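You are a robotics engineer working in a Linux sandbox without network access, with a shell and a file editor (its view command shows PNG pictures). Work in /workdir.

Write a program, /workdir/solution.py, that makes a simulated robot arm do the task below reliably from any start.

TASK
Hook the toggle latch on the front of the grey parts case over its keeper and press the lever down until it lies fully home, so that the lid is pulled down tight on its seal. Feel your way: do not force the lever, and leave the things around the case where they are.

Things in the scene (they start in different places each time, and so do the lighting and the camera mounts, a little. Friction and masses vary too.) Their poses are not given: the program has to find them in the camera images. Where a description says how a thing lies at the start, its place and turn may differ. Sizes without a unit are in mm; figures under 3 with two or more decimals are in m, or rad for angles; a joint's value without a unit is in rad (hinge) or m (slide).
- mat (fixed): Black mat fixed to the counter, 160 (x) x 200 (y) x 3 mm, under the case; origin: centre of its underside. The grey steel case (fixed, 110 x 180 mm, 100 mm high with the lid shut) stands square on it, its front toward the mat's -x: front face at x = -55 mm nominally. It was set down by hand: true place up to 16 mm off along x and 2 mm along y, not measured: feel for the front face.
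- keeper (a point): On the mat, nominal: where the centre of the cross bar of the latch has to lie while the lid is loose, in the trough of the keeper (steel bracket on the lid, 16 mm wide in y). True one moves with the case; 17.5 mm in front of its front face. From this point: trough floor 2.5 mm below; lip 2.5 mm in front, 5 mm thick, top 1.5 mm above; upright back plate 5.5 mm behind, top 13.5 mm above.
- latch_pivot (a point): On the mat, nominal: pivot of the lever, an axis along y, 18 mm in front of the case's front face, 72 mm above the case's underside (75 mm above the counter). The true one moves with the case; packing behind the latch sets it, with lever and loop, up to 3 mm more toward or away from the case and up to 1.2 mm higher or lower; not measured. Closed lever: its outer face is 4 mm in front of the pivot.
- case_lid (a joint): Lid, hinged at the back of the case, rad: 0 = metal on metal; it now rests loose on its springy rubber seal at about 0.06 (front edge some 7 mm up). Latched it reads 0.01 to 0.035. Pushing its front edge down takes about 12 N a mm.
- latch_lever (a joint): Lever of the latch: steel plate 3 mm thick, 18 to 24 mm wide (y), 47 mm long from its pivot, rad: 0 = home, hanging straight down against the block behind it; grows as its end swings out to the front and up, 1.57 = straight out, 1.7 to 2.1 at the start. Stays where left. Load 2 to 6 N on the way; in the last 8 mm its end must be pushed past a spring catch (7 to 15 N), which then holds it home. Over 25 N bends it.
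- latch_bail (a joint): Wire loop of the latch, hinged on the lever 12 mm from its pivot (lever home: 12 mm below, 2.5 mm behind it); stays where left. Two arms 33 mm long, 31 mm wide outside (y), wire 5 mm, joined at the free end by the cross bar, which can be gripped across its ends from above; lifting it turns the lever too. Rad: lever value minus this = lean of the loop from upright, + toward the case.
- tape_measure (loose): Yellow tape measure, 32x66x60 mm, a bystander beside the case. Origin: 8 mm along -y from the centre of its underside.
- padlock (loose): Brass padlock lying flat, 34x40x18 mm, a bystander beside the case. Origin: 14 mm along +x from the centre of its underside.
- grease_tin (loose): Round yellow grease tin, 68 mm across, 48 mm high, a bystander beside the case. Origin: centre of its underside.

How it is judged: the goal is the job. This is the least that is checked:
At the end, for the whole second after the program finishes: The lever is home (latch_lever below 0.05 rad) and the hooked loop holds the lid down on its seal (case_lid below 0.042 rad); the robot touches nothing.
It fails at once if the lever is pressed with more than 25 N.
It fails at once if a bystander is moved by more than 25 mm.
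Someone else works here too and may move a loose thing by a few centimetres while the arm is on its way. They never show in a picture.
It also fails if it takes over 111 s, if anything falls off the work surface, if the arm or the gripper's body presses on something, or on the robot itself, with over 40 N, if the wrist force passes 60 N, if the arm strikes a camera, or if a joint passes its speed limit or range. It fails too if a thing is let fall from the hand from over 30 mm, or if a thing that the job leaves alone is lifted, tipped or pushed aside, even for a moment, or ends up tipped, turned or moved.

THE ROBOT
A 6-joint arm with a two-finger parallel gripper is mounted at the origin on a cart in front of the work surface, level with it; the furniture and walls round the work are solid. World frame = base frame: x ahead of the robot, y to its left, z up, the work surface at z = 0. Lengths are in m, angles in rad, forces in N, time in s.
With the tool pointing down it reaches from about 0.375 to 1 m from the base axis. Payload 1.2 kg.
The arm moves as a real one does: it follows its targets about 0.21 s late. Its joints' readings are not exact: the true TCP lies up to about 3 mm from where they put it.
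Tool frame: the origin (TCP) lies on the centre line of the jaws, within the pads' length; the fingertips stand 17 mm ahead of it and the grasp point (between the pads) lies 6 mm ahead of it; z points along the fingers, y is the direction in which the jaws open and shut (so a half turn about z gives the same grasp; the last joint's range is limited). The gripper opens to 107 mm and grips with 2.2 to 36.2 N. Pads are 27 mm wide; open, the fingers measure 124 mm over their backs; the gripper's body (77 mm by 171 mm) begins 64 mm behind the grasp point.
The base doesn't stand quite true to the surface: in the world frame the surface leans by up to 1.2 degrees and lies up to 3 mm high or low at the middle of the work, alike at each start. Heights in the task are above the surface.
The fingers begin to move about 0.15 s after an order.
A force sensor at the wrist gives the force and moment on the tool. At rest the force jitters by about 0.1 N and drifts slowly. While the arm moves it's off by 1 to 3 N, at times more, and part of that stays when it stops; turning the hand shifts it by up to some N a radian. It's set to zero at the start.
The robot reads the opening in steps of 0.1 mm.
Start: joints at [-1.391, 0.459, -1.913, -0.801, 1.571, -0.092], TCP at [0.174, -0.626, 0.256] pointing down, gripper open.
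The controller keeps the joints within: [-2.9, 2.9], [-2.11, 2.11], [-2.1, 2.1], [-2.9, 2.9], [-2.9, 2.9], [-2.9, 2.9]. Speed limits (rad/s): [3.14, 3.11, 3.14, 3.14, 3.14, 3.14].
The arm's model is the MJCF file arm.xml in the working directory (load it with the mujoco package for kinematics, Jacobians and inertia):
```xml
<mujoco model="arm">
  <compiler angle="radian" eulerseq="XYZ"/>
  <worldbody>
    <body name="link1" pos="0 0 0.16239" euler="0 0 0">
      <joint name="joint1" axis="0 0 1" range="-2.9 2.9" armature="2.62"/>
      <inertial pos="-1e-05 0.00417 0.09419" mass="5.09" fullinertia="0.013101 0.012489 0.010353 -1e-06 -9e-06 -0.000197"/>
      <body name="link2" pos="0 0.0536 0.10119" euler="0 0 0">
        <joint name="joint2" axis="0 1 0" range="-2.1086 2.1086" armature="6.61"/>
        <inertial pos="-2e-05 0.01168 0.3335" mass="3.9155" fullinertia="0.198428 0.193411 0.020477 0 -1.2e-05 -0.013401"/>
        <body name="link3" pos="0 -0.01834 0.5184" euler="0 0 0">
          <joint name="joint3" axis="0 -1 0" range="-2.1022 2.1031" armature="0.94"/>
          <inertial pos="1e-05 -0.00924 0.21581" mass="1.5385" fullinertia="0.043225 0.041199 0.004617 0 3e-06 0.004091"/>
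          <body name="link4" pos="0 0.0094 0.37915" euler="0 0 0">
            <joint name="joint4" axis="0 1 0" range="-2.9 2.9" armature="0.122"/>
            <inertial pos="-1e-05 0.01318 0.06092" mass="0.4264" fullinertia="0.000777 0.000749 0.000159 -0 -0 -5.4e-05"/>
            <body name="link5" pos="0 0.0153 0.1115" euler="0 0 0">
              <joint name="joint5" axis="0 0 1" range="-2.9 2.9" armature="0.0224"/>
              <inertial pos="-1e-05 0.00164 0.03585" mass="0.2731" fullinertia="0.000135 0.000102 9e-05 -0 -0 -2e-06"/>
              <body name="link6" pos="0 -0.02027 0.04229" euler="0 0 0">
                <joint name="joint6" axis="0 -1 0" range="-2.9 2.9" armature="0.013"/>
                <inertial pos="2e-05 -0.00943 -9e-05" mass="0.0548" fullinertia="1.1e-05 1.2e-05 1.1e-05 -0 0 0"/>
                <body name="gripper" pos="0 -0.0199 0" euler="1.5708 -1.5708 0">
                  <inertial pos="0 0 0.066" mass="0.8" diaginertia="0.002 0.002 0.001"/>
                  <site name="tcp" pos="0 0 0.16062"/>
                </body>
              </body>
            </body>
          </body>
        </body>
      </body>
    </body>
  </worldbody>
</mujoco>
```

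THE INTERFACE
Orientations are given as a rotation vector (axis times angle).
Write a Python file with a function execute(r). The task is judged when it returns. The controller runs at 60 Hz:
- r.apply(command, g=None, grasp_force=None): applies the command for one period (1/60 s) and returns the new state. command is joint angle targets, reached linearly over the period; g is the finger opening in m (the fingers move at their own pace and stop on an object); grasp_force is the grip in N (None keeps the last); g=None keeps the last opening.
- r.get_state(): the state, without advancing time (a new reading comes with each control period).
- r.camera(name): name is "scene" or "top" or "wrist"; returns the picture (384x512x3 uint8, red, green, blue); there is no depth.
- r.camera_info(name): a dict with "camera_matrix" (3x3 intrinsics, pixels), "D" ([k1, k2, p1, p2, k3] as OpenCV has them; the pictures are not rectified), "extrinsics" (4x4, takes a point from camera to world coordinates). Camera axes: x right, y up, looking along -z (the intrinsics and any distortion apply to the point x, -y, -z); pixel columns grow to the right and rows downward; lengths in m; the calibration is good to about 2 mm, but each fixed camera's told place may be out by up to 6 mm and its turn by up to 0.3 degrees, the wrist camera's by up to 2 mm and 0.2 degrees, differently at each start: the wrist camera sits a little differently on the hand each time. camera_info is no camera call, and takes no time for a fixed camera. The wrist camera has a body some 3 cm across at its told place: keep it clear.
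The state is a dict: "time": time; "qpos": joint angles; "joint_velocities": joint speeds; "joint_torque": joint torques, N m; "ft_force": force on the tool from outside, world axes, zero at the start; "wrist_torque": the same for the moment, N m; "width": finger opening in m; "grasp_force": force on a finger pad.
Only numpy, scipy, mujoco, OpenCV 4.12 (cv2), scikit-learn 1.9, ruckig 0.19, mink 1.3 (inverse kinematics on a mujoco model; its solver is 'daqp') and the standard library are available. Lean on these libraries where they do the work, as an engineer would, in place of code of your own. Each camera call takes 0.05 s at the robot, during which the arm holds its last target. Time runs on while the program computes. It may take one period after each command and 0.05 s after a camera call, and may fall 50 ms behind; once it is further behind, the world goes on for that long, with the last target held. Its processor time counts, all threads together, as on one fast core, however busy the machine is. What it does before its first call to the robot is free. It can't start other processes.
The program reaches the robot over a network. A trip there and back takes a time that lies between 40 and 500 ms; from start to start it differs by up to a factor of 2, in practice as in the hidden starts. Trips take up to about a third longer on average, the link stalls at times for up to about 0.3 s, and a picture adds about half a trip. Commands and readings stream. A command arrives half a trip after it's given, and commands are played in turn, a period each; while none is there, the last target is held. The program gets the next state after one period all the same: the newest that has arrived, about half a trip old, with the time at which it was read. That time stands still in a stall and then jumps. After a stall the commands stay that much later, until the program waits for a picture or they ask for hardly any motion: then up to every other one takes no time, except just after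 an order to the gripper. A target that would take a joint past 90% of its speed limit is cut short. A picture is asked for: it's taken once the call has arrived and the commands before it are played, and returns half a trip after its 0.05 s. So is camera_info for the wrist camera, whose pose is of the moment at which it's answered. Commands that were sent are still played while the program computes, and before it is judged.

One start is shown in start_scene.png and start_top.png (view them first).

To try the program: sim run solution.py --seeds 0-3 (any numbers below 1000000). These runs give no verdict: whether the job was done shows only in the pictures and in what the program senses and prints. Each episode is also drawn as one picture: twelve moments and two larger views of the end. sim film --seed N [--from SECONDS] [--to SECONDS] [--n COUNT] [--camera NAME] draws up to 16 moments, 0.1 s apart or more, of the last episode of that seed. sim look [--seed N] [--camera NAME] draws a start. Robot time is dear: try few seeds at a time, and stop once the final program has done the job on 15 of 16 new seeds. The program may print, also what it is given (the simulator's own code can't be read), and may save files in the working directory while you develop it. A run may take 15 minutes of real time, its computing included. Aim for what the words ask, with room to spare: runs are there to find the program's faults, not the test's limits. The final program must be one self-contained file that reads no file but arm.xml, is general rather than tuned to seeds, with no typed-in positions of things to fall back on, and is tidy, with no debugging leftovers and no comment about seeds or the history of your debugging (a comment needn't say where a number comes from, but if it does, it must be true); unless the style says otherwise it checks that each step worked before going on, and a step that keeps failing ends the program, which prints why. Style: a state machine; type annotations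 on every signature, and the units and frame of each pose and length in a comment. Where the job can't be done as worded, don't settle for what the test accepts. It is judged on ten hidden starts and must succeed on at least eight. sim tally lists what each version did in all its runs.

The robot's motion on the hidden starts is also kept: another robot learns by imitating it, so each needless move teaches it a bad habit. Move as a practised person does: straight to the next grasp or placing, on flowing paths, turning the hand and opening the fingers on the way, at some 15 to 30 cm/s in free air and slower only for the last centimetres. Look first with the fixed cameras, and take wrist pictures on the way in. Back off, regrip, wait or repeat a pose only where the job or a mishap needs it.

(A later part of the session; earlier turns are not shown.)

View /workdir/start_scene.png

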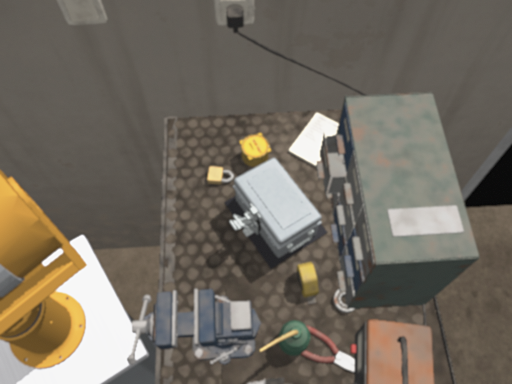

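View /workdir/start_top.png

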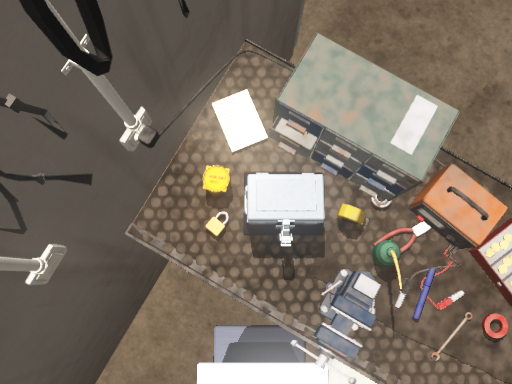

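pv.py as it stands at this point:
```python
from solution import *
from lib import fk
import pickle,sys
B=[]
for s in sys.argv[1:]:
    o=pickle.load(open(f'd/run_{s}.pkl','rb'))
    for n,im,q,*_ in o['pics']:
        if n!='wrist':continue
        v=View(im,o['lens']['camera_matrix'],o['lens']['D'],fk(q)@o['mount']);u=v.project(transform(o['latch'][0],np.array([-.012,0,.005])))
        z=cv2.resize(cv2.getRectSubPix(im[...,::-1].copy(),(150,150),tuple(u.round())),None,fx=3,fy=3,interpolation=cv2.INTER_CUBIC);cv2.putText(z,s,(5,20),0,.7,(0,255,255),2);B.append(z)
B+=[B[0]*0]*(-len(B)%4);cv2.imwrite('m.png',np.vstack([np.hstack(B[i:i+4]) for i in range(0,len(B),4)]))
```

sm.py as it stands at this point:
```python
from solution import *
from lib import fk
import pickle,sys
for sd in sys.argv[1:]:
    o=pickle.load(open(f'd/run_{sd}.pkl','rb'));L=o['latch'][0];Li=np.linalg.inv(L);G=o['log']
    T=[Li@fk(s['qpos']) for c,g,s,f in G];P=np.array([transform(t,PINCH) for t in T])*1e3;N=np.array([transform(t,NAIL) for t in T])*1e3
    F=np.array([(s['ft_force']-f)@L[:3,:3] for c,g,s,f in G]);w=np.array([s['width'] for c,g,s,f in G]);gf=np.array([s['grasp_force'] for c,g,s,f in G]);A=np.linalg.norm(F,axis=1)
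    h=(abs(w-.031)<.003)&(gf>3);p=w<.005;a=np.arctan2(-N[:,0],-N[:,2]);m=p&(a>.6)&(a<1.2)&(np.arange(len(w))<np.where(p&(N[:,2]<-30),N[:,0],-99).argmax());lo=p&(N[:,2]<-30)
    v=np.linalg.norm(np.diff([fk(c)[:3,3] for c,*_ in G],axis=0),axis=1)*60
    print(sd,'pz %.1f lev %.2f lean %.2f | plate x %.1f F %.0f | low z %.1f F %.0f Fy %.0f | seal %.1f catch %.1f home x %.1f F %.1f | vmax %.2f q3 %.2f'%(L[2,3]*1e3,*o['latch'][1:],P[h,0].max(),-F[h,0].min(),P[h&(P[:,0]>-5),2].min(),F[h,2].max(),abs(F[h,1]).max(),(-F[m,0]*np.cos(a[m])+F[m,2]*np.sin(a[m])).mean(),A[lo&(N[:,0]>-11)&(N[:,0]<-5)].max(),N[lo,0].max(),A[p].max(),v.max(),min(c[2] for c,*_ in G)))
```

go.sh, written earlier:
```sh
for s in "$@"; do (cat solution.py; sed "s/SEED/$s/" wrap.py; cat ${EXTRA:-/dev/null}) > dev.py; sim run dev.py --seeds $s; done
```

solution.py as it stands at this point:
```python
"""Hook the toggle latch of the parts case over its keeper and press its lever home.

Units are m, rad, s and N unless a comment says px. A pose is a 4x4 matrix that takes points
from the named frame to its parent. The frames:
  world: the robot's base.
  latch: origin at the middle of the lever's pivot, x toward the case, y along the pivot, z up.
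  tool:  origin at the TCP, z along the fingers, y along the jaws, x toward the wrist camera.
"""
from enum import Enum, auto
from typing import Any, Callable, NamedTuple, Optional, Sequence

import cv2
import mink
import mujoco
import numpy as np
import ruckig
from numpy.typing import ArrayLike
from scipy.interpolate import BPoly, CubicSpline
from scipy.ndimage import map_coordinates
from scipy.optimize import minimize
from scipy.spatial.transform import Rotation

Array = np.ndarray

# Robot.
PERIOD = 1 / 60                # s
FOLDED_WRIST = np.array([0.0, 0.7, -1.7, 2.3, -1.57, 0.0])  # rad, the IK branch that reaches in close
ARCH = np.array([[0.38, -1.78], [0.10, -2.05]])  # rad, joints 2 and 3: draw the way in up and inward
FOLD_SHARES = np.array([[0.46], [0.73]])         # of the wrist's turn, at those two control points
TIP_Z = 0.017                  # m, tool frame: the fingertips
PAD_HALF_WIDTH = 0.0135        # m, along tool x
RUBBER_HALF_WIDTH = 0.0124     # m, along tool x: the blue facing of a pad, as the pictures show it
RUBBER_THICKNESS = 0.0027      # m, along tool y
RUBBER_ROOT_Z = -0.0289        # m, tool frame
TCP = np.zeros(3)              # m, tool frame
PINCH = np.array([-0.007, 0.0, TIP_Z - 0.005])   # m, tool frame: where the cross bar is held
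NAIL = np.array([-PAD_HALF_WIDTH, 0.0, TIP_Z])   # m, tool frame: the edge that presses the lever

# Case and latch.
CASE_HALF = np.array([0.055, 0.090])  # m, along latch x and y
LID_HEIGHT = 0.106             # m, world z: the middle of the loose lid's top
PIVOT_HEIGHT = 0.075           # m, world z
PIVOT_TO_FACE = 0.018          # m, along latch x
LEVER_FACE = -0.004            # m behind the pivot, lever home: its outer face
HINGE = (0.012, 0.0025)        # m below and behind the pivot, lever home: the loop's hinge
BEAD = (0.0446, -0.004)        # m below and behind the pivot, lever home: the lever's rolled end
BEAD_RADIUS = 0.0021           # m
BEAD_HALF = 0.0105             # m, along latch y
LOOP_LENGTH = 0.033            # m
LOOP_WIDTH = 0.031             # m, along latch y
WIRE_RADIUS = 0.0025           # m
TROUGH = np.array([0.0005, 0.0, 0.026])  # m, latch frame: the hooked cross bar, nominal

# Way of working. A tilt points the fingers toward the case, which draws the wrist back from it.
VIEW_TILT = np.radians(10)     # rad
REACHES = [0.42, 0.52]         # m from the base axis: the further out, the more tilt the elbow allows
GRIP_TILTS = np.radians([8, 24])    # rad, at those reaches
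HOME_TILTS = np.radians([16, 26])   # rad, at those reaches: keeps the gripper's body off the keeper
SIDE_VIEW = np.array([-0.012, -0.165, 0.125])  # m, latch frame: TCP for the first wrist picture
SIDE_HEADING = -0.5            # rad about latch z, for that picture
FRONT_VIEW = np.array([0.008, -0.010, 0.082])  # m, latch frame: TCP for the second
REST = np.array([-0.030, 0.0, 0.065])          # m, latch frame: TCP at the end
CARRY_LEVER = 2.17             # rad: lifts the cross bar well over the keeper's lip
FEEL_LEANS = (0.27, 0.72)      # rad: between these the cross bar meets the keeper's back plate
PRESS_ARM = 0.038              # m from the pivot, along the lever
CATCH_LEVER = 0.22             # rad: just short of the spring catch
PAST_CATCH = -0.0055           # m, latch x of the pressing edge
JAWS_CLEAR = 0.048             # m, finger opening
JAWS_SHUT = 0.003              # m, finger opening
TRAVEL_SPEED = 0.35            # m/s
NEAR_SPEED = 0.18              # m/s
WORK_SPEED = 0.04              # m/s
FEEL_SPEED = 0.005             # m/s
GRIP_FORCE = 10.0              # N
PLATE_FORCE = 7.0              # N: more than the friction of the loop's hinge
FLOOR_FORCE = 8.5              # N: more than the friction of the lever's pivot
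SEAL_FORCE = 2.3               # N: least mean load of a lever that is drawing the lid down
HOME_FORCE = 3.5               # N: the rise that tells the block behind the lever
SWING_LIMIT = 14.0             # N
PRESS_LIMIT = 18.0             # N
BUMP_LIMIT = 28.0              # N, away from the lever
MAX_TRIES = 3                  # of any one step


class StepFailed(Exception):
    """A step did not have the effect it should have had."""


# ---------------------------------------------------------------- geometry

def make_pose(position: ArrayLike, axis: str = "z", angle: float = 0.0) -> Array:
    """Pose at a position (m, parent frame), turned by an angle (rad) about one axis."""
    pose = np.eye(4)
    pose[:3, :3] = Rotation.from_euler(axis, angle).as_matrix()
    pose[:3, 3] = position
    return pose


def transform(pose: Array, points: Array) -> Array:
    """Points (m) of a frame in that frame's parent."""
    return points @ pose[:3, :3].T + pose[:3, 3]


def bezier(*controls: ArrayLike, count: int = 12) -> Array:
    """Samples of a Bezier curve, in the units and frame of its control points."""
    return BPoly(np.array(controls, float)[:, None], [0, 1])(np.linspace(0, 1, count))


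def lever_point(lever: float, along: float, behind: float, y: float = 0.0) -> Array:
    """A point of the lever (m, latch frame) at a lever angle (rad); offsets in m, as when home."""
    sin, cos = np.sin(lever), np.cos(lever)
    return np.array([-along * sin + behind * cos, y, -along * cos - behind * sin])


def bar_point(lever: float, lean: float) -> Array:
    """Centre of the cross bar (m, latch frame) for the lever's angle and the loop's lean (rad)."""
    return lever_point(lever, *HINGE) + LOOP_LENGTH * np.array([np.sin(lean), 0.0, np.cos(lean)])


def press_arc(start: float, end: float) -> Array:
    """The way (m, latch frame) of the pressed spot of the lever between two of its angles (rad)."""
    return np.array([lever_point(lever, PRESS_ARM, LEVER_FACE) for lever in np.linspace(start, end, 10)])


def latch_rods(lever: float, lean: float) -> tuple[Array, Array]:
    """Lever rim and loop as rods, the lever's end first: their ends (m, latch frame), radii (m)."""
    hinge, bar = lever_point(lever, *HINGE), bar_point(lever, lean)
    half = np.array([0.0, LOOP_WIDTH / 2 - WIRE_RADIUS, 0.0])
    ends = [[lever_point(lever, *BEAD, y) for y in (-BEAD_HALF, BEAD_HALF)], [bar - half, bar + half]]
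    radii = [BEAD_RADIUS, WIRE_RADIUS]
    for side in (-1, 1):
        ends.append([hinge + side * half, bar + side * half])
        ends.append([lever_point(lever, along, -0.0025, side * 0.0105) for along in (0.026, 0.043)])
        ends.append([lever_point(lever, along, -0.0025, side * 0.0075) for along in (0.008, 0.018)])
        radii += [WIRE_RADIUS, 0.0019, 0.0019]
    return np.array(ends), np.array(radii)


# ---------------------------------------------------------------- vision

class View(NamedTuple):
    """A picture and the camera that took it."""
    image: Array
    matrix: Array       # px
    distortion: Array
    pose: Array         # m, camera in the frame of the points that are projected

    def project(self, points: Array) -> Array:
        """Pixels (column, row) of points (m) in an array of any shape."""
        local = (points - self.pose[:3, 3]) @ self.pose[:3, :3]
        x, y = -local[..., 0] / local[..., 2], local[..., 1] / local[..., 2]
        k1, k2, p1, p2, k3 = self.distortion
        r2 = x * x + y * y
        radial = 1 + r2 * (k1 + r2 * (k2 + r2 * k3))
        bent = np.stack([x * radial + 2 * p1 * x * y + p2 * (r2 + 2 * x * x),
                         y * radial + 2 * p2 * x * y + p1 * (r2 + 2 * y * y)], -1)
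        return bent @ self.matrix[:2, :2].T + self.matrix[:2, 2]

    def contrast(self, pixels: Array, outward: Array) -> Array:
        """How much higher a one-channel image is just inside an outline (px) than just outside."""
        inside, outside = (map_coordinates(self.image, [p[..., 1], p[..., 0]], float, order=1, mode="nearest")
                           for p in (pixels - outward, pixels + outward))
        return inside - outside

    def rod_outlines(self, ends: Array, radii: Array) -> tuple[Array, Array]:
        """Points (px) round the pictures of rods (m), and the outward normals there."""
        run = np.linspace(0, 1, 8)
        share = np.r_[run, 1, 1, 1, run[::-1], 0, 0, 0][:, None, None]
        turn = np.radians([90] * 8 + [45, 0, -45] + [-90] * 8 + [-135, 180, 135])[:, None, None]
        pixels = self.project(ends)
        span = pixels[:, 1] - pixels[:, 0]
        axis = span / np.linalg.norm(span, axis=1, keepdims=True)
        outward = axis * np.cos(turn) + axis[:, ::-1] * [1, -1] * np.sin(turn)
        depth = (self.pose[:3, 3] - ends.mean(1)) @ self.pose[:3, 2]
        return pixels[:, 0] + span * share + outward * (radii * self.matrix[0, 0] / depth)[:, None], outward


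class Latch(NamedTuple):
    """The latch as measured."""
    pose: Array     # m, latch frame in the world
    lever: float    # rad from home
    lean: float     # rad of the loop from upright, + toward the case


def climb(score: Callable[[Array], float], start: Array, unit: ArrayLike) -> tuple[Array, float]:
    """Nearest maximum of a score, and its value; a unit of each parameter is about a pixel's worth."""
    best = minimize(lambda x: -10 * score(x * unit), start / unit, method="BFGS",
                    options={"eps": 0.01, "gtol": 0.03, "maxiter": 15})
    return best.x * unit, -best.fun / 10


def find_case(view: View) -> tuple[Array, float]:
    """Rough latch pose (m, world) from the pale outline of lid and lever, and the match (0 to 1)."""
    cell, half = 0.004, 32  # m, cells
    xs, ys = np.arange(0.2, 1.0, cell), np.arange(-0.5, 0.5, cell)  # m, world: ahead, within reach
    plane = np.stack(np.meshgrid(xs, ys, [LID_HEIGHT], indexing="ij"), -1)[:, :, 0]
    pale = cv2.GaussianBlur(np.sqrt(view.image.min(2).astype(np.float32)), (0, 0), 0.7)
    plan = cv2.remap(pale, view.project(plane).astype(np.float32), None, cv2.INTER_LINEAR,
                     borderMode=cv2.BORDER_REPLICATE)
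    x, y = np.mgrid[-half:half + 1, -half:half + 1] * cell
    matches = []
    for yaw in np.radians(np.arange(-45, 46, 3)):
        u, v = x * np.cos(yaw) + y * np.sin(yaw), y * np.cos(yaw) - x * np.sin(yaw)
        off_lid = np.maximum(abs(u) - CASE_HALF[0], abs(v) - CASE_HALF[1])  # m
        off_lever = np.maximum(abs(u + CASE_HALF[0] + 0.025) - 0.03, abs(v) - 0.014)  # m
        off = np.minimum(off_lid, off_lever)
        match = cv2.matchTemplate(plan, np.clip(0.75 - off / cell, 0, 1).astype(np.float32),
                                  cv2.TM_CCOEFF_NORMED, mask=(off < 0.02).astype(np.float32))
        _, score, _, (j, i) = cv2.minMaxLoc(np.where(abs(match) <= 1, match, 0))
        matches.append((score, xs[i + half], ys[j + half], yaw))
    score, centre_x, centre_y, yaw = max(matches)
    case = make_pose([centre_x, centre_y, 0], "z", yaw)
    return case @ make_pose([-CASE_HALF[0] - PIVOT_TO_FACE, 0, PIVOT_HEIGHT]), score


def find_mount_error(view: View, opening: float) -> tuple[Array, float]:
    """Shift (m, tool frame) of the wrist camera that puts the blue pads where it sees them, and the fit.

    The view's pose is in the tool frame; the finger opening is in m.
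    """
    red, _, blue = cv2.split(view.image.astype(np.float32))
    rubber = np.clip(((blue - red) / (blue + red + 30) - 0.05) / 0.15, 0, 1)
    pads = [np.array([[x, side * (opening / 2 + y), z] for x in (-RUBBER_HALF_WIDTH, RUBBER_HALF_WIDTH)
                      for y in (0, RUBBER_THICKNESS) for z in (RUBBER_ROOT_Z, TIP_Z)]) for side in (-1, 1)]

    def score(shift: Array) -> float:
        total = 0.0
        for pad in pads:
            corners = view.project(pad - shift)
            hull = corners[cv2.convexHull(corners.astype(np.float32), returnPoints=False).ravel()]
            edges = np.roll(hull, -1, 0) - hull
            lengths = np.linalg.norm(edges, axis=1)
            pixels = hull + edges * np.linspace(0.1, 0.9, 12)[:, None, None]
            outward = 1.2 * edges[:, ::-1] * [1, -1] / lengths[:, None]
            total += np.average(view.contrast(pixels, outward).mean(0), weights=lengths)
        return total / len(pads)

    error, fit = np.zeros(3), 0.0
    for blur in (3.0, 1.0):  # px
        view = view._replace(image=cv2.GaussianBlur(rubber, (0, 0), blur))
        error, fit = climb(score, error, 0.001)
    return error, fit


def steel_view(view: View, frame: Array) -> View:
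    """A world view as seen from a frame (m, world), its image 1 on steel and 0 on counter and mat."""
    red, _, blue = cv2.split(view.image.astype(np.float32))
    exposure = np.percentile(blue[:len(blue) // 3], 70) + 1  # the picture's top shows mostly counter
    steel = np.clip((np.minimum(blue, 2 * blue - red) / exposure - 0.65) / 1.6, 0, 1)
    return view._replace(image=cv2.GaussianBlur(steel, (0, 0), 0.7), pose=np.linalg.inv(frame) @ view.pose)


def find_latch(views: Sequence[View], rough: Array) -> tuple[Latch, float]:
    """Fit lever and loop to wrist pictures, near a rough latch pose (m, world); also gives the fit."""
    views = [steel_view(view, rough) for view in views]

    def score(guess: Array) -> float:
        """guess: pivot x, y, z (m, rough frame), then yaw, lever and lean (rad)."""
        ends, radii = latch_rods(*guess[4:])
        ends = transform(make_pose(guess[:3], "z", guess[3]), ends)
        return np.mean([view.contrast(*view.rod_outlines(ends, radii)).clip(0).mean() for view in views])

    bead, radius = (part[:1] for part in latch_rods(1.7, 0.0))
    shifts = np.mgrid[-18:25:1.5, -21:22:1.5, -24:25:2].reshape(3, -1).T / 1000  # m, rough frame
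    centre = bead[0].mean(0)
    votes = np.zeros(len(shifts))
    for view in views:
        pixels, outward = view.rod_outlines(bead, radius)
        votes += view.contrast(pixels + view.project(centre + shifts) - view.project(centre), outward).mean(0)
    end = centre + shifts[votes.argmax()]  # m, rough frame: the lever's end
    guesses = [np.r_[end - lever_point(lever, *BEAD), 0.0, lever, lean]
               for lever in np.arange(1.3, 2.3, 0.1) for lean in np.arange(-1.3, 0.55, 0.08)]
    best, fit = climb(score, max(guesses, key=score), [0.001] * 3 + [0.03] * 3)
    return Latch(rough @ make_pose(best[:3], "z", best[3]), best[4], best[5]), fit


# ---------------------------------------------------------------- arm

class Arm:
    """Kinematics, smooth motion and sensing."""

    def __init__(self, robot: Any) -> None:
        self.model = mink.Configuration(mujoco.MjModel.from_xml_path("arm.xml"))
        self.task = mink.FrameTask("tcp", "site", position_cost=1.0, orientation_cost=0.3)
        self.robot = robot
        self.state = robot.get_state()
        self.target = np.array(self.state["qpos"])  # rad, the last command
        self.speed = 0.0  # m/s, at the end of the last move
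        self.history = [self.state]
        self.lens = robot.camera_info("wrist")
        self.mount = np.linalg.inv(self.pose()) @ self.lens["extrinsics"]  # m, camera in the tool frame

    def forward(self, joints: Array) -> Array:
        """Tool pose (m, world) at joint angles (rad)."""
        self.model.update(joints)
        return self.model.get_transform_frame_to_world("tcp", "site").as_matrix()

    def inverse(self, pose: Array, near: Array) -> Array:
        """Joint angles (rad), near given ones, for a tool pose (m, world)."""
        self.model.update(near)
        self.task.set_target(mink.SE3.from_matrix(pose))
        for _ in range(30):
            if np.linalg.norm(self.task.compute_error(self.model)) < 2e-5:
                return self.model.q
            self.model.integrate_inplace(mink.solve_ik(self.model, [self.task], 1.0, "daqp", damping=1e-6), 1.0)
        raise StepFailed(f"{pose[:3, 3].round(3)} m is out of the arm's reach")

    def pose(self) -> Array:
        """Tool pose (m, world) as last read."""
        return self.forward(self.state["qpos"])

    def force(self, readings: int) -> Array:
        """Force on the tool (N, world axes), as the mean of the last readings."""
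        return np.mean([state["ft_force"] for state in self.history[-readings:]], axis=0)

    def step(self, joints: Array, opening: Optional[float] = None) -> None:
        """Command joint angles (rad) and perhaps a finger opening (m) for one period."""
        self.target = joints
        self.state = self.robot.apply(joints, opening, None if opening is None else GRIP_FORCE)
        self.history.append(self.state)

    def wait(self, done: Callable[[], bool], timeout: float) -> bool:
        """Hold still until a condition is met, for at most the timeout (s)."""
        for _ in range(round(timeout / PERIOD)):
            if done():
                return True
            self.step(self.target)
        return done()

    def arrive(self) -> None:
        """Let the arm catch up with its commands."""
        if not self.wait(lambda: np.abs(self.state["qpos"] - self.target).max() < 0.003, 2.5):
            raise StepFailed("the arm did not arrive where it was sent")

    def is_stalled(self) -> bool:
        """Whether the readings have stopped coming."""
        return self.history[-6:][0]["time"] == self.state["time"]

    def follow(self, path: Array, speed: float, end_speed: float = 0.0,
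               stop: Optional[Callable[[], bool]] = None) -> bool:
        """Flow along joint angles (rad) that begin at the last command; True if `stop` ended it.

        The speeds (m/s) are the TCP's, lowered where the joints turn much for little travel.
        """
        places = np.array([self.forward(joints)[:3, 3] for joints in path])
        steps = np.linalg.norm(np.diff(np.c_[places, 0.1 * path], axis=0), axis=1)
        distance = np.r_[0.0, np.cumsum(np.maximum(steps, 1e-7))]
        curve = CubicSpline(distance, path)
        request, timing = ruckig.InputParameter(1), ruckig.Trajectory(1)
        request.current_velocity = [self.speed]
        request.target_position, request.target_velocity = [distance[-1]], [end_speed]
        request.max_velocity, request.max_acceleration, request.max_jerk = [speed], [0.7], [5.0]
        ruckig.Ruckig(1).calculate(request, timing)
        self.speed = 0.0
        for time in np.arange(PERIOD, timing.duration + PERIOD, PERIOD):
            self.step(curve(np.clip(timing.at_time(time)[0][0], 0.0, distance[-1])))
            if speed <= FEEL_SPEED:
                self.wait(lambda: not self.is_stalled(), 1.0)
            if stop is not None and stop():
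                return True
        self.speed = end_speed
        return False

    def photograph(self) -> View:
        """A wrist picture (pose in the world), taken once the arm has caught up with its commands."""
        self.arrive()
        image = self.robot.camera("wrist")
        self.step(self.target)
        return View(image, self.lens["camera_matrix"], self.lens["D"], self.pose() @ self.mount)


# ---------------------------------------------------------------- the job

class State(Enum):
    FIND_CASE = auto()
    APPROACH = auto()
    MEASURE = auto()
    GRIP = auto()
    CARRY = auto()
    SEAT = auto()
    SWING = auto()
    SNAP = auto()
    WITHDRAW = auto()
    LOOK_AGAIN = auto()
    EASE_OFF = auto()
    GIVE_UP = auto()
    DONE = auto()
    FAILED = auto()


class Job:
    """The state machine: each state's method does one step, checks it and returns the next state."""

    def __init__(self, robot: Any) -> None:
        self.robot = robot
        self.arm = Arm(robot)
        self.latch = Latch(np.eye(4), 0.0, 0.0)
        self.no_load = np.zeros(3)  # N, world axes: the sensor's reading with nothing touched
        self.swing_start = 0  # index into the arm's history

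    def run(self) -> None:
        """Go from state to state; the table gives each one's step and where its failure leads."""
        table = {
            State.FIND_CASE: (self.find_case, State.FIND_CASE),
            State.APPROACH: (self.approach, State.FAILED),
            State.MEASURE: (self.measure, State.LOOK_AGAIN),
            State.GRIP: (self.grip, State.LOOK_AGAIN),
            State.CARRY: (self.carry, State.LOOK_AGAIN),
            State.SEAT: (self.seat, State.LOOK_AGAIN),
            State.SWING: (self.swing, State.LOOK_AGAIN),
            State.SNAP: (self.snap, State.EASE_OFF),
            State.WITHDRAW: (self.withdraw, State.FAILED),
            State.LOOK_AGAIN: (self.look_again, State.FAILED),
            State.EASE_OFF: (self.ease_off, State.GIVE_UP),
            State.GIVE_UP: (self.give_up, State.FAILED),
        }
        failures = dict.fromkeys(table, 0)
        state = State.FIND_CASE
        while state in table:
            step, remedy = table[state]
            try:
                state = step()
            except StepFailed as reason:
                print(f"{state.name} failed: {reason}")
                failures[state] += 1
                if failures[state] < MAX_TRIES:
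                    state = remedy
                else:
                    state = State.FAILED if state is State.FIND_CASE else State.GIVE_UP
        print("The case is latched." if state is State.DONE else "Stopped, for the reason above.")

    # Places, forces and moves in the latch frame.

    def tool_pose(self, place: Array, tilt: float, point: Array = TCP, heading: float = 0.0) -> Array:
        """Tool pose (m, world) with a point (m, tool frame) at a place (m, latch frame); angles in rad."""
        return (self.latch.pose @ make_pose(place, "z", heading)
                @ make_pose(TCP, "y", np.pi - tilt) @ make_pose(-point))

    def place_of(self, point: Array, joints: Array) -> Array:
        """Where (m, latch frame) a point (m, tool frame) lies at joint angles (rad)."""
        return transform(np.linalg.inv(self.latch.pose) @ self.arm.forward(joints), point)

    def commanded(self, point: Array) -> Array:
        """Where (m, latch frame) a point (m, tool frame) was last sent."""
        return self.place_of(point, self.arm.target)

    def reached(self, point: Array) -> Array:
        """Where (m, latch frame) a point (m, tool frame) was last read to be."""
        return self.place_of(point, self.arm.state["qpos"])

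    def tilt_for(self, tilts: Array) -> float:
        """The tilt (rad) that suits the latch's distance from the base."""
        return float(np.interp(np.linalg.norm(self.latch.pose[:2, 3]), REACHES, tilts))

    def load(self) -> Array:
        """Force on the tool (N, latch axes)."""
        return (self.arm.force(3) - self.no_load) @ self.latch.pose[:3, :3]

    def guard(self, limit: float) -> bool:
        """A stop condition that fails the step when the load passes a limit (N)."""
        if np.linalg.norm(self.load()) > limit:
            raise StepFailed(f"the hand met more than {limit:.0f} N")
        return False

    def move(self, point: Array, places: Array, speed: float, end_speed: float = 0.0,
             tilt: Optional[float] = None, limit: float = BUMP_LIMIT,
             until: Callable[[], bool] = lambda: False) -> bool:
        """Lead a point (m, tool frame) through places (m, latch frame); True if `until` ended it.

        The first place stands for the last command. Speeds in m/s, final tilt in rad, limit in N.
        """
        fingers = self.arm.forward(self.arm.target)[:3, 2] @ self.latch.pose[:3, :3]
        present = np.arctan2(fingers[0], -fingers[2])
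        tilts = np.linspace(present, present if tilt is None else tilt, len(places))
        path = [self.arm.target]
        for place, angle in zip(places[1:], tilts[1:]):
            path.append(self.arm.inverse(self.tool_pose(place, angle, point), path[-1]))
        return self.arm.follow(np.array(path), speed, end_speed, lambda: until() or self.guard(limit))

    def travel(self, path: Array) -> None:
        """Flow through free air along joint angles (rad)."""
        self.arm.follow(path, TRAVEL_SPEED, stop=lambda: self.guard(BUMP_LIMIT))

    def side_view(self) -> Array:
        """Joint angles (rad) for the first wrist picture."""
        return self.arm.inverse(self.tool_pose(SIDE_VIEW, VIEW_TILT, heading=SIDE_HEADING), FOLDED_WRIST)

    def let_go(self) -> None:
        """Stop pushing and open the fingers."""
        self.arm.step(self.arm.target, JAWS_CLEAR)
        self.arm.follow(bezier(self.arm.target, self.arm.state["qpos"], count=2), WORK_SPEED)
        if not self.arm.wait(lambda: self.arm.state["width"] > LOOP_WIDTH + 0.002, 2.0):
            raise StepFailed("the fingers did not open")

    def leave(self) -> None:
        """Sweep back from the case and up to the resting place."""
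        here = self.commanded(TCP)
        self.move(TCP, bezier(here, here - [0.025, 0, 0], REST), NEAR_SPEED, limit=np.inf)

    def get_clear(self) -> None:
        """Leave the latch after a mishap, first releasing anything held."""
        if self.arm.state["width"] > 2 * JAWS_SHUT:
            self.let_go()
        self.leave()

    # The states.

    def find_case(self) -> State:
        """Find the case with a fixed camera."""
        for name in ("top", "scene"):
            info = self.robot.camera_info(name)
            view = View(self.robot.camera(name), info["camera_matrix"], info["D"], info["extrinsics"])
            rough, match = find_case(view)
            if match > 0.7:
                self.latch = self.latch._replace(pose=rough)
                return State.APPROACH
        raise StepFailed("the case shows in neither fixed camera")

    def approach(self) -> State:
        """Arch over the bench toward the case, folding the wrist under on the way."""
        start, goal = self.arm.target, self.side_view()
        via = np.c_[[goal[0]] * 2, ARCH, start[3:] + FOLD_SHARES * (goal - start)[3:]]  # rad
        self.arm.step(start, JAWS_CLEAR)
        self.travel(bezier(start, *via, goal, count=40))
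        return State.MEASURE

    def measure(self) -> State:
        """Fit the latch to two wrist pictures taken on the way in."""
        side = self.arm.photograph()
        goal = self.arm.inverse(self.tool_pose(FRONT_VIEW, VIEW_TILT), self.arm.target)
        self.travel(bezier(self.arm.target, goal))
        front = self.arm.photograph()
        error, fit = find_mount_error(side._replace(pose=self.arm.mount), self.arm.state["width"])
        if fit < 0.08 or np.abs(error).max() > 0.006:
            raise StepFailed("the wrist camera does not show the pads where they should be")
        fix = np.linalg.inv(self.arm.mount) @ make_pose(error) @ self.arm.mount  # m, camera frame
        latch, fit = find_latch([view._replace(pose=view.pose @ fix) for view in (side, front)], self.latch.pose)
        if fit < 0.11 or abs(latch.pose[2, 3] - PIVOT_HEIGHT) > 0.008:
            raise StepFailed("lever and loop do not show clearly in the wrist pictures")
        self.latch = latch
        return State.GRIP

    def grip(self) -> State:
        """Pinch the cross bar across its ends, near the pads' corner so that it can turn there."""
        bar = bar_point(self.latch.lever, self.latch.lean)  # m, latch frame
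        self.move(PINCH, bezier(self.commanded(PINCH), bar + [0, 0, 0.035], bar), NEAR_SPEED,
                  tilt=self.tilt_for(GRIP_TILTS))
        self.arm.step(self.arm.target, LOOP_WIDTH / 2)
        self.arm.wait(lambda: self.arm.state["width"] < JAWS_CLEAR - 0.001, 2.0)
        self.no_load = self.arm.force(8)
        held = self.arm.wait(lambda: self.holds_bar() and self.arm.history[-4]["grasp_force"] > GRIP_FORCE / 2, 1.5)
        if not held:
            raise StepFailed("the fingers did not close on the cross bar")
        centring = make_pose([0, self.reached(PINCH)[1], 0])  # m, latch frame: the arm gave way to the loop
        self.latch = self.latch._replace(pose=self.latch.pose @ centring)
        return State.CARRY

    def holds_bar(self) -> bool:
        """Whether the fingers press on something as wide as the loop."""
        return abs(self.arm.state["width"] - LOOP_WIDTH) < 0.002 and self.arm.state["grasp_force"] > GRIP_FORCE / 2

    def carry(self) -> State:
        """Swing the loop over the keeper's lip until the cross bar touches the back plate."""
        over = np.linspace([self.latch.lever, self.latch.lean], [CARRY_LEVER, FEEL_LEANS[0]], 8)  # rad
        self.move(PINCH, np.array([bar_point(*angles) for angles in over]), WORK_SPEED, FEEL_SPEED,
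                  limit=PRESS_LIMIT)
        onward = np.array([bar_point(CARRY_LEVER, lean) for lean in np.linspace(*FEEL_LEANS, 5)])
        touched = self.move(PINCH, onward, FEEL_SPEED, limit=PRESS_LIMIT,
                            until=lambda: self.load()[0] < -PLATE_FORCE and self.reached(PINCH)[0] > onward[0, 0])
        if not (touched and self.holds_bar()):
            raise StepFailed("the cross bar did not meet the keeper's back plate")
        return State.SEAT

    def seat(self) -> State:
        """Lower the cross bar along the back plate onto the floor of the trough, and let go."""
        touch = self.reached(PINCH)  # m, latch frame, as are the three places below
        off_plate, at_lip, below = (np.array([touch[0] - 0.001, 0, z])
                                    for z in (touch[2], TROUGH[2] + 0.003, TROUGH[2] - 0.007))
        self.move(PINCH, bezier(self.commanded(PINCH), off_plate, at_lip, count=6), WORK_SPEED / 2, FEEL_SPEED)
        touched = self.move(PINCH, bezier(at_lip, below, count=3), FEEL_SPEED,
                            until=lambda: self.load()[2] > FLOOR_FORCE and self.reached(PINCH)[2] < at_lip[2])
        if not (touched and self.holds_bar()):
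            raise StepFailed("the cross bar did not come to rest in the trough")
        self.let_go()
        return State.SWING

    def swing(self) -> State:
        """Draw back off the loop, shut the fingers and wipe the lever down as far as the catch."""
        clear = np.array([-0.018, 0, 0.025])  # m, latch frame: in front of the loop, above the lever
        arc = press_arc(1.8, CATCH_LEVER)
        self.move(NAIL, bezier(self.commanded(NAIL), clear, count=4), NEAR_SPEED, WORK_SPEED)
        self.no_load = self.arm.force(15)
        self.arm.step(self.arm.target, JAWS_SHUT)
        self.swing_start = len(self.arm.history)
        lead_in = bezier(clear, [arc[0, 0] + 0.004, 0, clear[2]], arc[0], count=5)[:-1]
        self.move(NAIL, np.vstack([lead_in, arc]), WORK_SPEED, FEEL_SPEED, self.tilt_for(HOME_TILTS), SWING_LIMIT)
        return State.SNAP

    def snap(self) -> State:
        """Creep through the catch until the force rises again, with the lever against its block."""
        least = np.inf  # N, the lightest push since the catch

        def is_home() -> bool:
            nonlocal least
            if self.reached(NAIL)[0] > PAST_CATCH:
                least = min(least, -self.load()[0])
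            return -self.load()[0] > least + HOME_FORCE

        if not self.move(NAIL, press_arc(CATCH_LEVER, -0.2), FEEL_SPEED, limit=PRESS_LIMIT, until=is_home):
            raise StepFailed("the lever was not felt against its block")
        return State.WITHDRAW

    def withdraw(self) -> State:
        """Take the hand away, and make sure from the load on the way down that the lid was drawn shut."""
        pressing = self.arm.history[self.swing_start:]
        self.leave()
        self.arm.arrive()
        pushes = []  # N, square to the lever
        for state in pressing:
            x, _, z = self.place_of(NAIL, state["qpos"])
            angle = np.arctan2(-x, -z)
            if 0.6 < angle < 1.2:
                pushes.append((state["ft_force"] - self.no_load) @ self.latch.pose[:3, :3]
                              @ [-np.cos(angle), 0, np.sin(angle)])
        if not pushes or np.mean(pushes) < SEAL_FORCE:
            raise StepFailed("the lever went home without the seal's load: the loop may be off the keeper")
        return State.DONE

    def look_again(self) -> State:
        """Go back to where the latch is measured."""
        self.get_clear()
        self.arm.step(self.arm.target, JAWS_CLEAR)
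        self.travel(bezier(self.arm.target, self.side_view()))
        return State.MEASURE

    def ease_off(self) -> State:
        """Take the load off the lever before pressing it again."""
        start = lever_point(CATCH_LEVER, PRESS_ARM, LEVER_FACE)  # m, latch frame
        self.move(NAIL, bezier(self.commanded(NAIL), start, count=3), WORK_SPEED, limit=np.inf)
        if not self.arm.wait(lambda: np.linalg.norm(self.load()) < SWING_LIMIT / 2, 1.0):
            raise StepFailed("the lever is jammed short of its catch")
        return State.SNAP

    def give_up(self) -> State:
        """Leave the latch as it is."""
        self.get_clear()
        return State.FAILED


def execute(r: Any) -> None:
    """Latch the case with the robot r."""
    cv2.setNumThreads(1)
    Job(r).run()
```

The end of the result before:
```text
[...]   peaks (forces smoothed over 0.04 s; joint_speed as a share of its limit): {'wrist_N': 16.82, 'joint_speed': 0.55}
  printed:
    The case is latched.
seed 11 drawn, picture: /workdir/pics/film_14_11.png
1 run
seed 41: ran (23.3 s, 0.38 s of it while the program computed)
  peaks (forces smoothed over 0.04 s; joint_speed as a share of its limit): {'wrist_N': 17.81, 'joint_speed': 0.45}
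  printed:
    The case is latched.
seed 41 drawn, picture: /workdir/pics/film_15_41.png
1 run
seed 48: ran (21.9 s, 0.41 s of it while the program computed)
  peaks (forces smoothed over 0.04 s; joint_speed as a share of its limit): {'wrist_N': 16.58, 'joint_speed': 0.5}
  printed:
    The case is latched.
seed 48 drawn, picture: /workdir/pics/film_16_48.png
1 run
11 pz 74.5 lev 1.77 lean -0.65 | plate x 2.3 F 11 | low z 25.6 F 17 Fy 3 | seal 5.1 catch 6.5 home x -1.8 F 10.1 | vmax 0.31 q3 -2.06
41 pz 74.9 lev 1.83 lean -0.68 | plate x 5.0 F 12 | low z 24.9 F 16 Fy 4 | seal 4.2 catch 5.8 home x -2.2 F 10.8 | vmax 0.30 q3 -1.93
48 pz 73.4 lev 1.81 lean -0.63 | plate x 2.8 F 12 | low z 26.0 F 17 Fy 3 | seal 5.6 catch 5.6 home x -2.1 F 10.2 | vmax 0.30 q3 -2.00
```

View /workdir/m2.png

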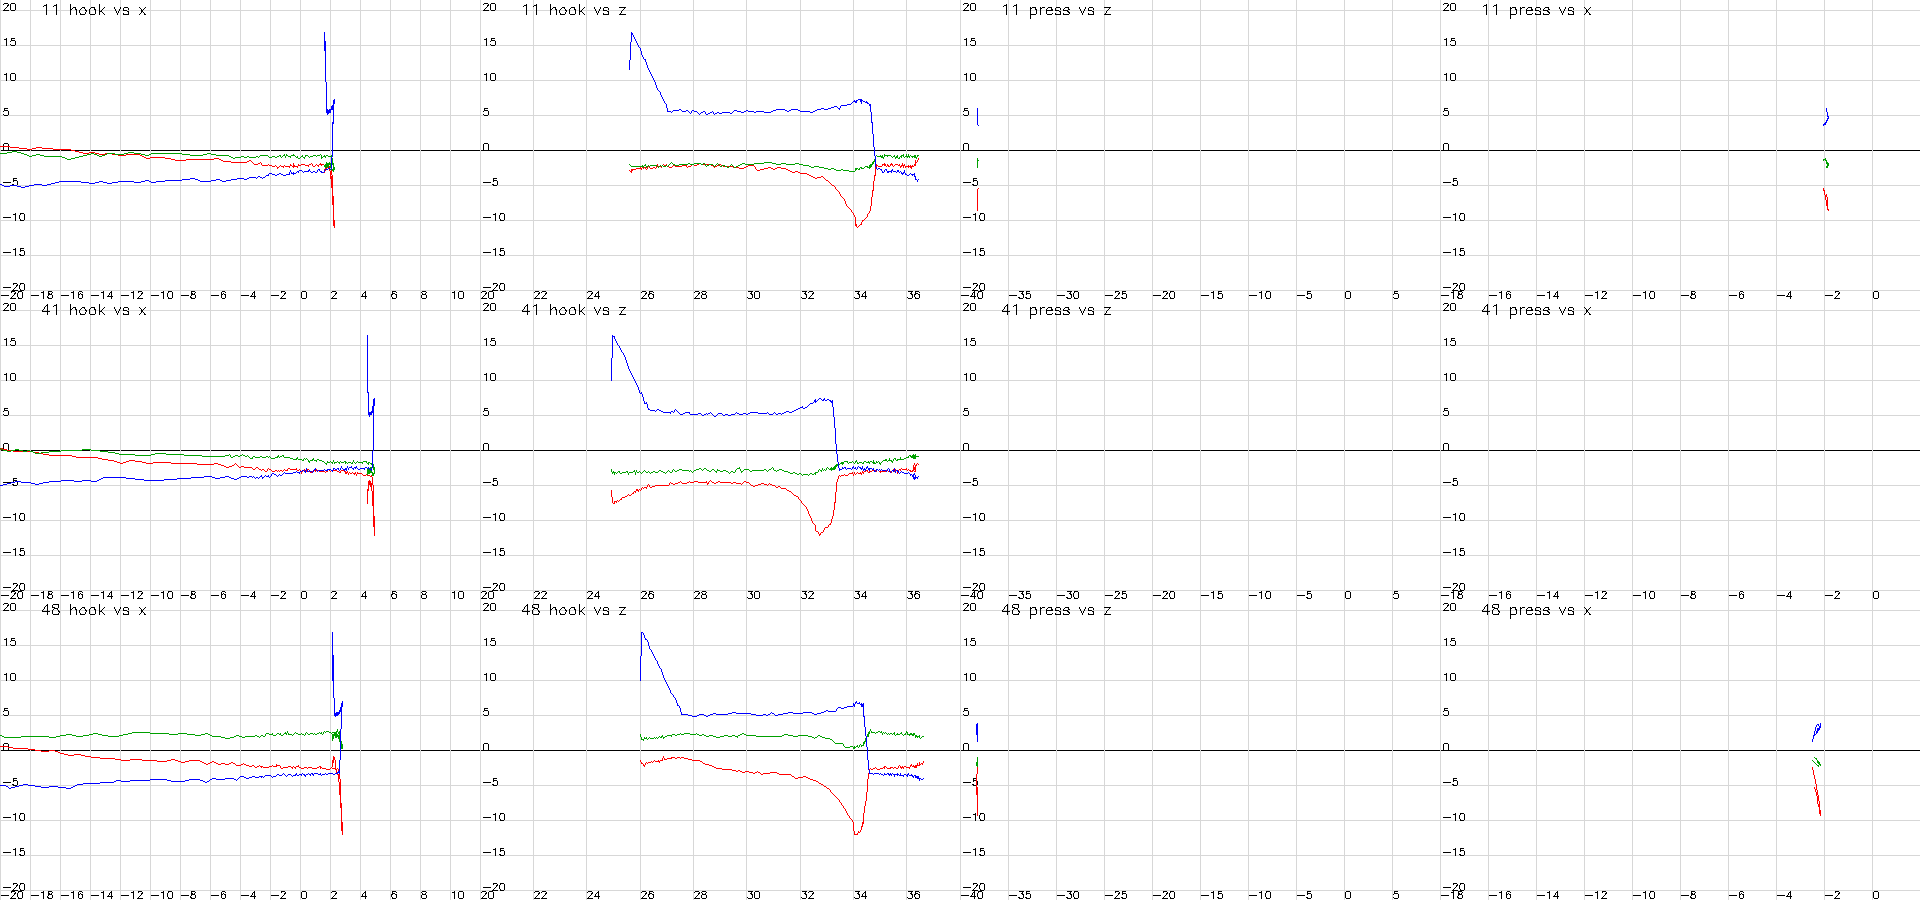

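```bash
cd /workdir; sed -i 's/w<.003/w<.005/g' pl.py; sed -i 's/REACHES = \[0.42, 0.52\]/REACHES = [0.43, 0.52]/; s/TROUGH = np.array(\[0.0005, 0.0, 0.026\])  # m, latch frame: the hooked cross bar, nominal/TROUGH_Z = 0.0265              # m, latch frame: the hooked cross bar while the lid is loose/; s/TROUGH\[2\]/TROUGH_Z/g' solution.py
cat > f1.py <<'E'
_m=Job.measure;_n=[0,0]
def _measure(s):
    r=_m(s);print('measured',s.arm.state['time'],s.latch.pose[:3,3],s.latch[1:]);_n[0]+=1
    if _n[0]==1:s.latch=s.latch._replace(pose=s.latch.pose@make_pose([0,0,.012]))
    return r
Job.measure=_measure
_s=Job.snap
def _snap(s):
    global PRESS_LIMIT
    _n[1]+=1
    if _n[1]==1:
        s.move(NAIL,press_arc(CATCH_LEVER,.12),FEEL_SPEED);raise StepFailed('injected')
    return _s(s)
Job.snap=_snap
E
cat > f2.py <<'E'
_f=find_latch;_n=[0]
def find_latch(*a):
    r=_f(*a);print('fit',r[0].pose[:3,3]*1e3,r[0][1:],r[1]);return r
_s=Job.seat
def _seat(s):
    _n[0]+=1
    if _n[0]==1:raise StepFailed('injected')
    return _s(s)
Job.seat=_seat
E
EXTRA=f1.py sh go.sh 3; EXTRA=f2.py sh go.sh 5; python pv.py 5
```

View /workdir/pics/film_15_41.png

View /workdir/m.png

```text
seed 3: ran (32.67 s, 0.61 s of it while the program computed)
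  peaks (forces smoothed over 0.04 s; joint_speed as a share of its limit): {'wrist_N': 16.01, 'joint_speed': 0.49}
  printed:
    measured 6.7083 [0.497 0.023 0.075] (1.9255391969167504, -0.607398324661659)
    GRIP failed: the fingers did not close on the cross bar
    measured 15.2833 [0.497 0.023 0.075] (1.9067841960475966, -0.6193231973301379)
    SNAP failed: injected
    The case is latched.
seed 3 drawn, picture: /workdir/pics/film_17_3.png
1 run
seed 5: ran (45.68 s, 1.02 s of it while the program computed)
  peaks (forces smoothed over 0.04 s; joint_speed as a share of its limit): {'wrist_N': 13.31, 'joint_speed': 0.52}
  printed:
    fit [446.96  -25.185  75.042] (2.0455710644750265, -0.5310546871467339) 0.21846487378893817
    SEAT failed: injected
    fit [447.954 -25.447  74.453] (1.9799409618629251, 0.6085842641057122) 0.22968737356400917
    CARRY failed: the cross bar did not meet the keeper's back plate
    fit [448.128 -25.473  74.781] (1.9418747006133077, 0.6074174409525269) 0.22394376081048528
    CARRY failed: the cross bar did not meet the keeper's back plate
    fit [447.917 -25.237  74.453] (1.9571705884384483, 0.6263837369002748) 0.22390900097833882
    CARRY failed: the cross bar did not meet the keeper's back plate
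    Stopped, for the reason above.
seed 5 drawn, picture: /workdir/pics/film_18_5.png
1 run
```

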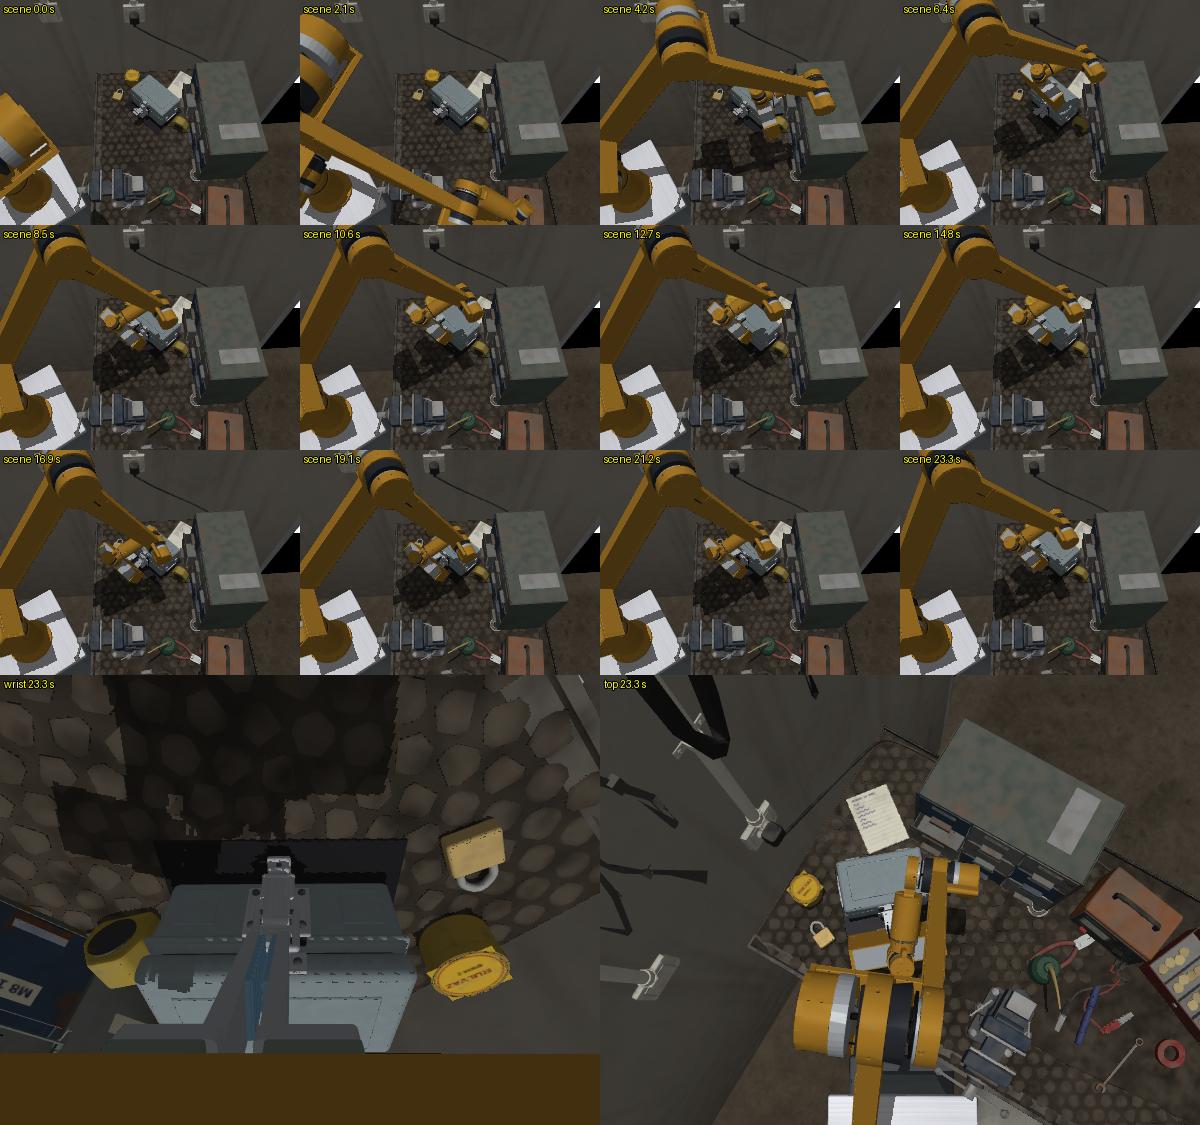

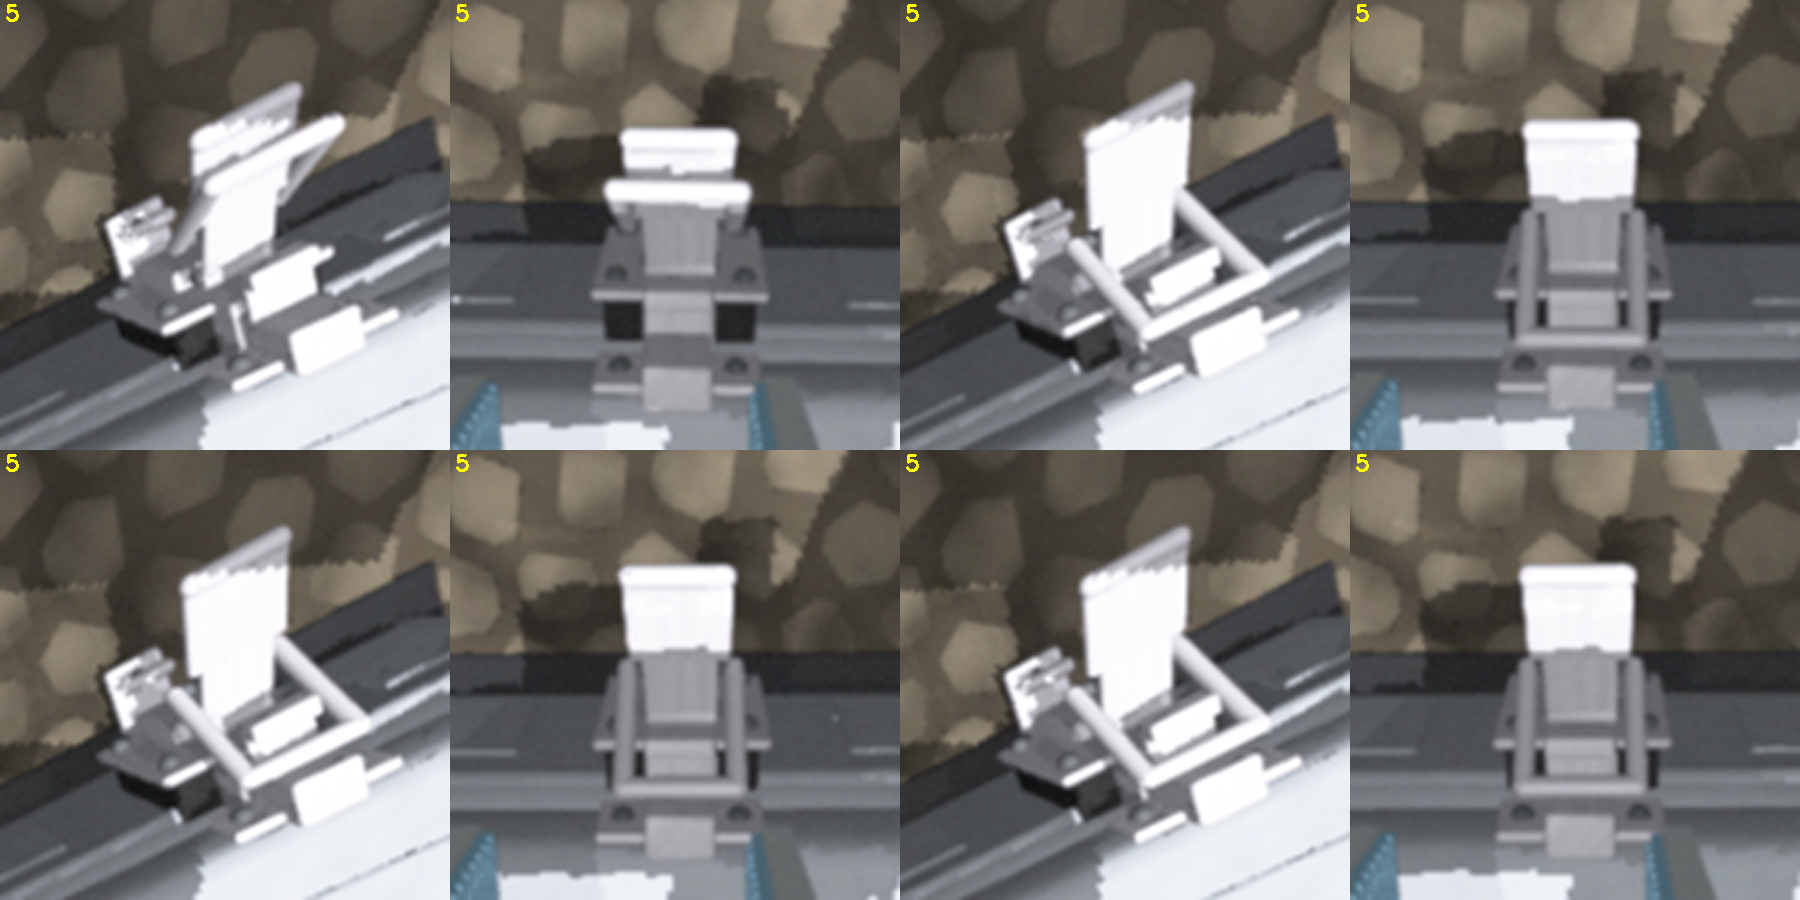

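```bash
cd /workdir; python - <<'E'
s=open('solution.py').read()
def rep(a,b):
    global s
    assert a in s,a
    s=s.replace(a,b)
rep("FEEL_LEANS = (0.27, 0.72)      # rad: between these the cross bar meets the keeper's back plate\n","CARRY_LEAN = 0.27              # rad: the cross bar is still short of the keeper's back plate\nPAST_PLATE = np.array([0.014, 0.0, 0.030])     # m, latch frame: the cross bar meets it before this\n")
rep("FEEL_LEANS[0]","CARRY_LEAN")
rep("np.array([bar_point(CARRY_LEVER, lean) for lean in np.linspace(*FEEL_LEANS, 5)])","bezier(bar_point(CARRY_LEVER, CARRY_LEAN), PAST_PLATE, count=3)  # m, latch frame")
rep("press_arc(CATCH_LEVER, -0.2)","press_arc(CATCH_LEVER, -0.28)")
rep("[-0.030, 0.0, 0.065]","[-0.030, 0.0, 0.080]")
rep("np.arange(-1.3, 0.55, 0.08)","np.arange(-1.2, 0.7, 0.08)")
open('solution.py','w').write(s)
E
cat > f3.py <<'E'
def _carry(s):
    over=np.linspace([s.latch.lever,s.latch.lean],[1.5,-.05],8)
    s.move(PINCH,np.array([bar_point(*a) for a in over]),WORK_SPEED);s.arm.arrive();s.let_go();return State.SWING
Job.carry=_carry
E
EXTRA=f2.py sh go.sh 5; EXTRA=f3.py sh go.sh 6; python sm.py 5 6
```

```text
seed 5: ran (33.66 s, 0.63 s of it while the program computed)
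  peaks (forces smoothed over 0.04 s; joint_speed as a share of its limit): {'wrist_N': 16.56, 'joint_speed': 0.52}
  printed:
    fit [447.103 -25.336  75.206] (2.0383469909263496, -0.5348467006392826) 0.2174171743701184
    SEAT failed: injected
    fit [447.799 -25.426  74.495] (2.1403197030999928, 0.6071413804982835) 0.22282210390023013
    The case is latched.
seed 5 drawn, picture: /workdir/pics/film_19_5.png
1 run
seed 6: ran (16.34 s, 0.36 s of it while the program computed)
  peaks (forces smoothed over 0.04 s; joint_speed as a share of its limit): {'wrist_N': 22.7, 'joint_speed': 0.47}
  printed:
    SNAP failed: the hand met more than 18 N
    EASE_OFF failed: the lever is jammed short of its catch
    Stopped, for the reason above.
seed 6 drawn, picture: /workdir/pics/film_20_6.png
1 run
5 pz 74.5 lev 2.14 lean 0.61 | plate x 7.6 F 12 | low z 23.7 F 17 Fy 3 | seal 4.7 catch 6.1 home x -3.3 F 9.3 | vmax 0.31 q3 -2.03
Traceback (most recent call last):
  File "/workdir/sm.py", line 10, in <module>
    print(sd,'pz %.1f lev %.2f lean %.2f | plate x %.1f F %.0f | low z %.1f F %.0f Fy %.0f | seal %.1f catch %.1f home x %.1f F %.1f | vmax %.2f q3 %.2f'%(L[2,3]*1e3,*o['latch'][1:],P[h,0].max(),-F[h,0].min(),P[h&(P[:,0]>-5),2].min(),F[h,2].max(),abs(F[h,1]).max(),(-F[m,0]*np.cos(a[m])+F[m,2]*np.sin(a[m])).mean(),A[lo&(N[:,0]>-11)&(N[:,0]<-5)].max(),N[lo,0].max(),A[p].max(),v.max(),min(c[2] for c,*_ in G)))
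                                                                                                                                                                                                                 ~~~~~~~~~~~~~~~~~~~~~~^^
ValueError: zero-size array to reduction operation minimum which has no identity
```

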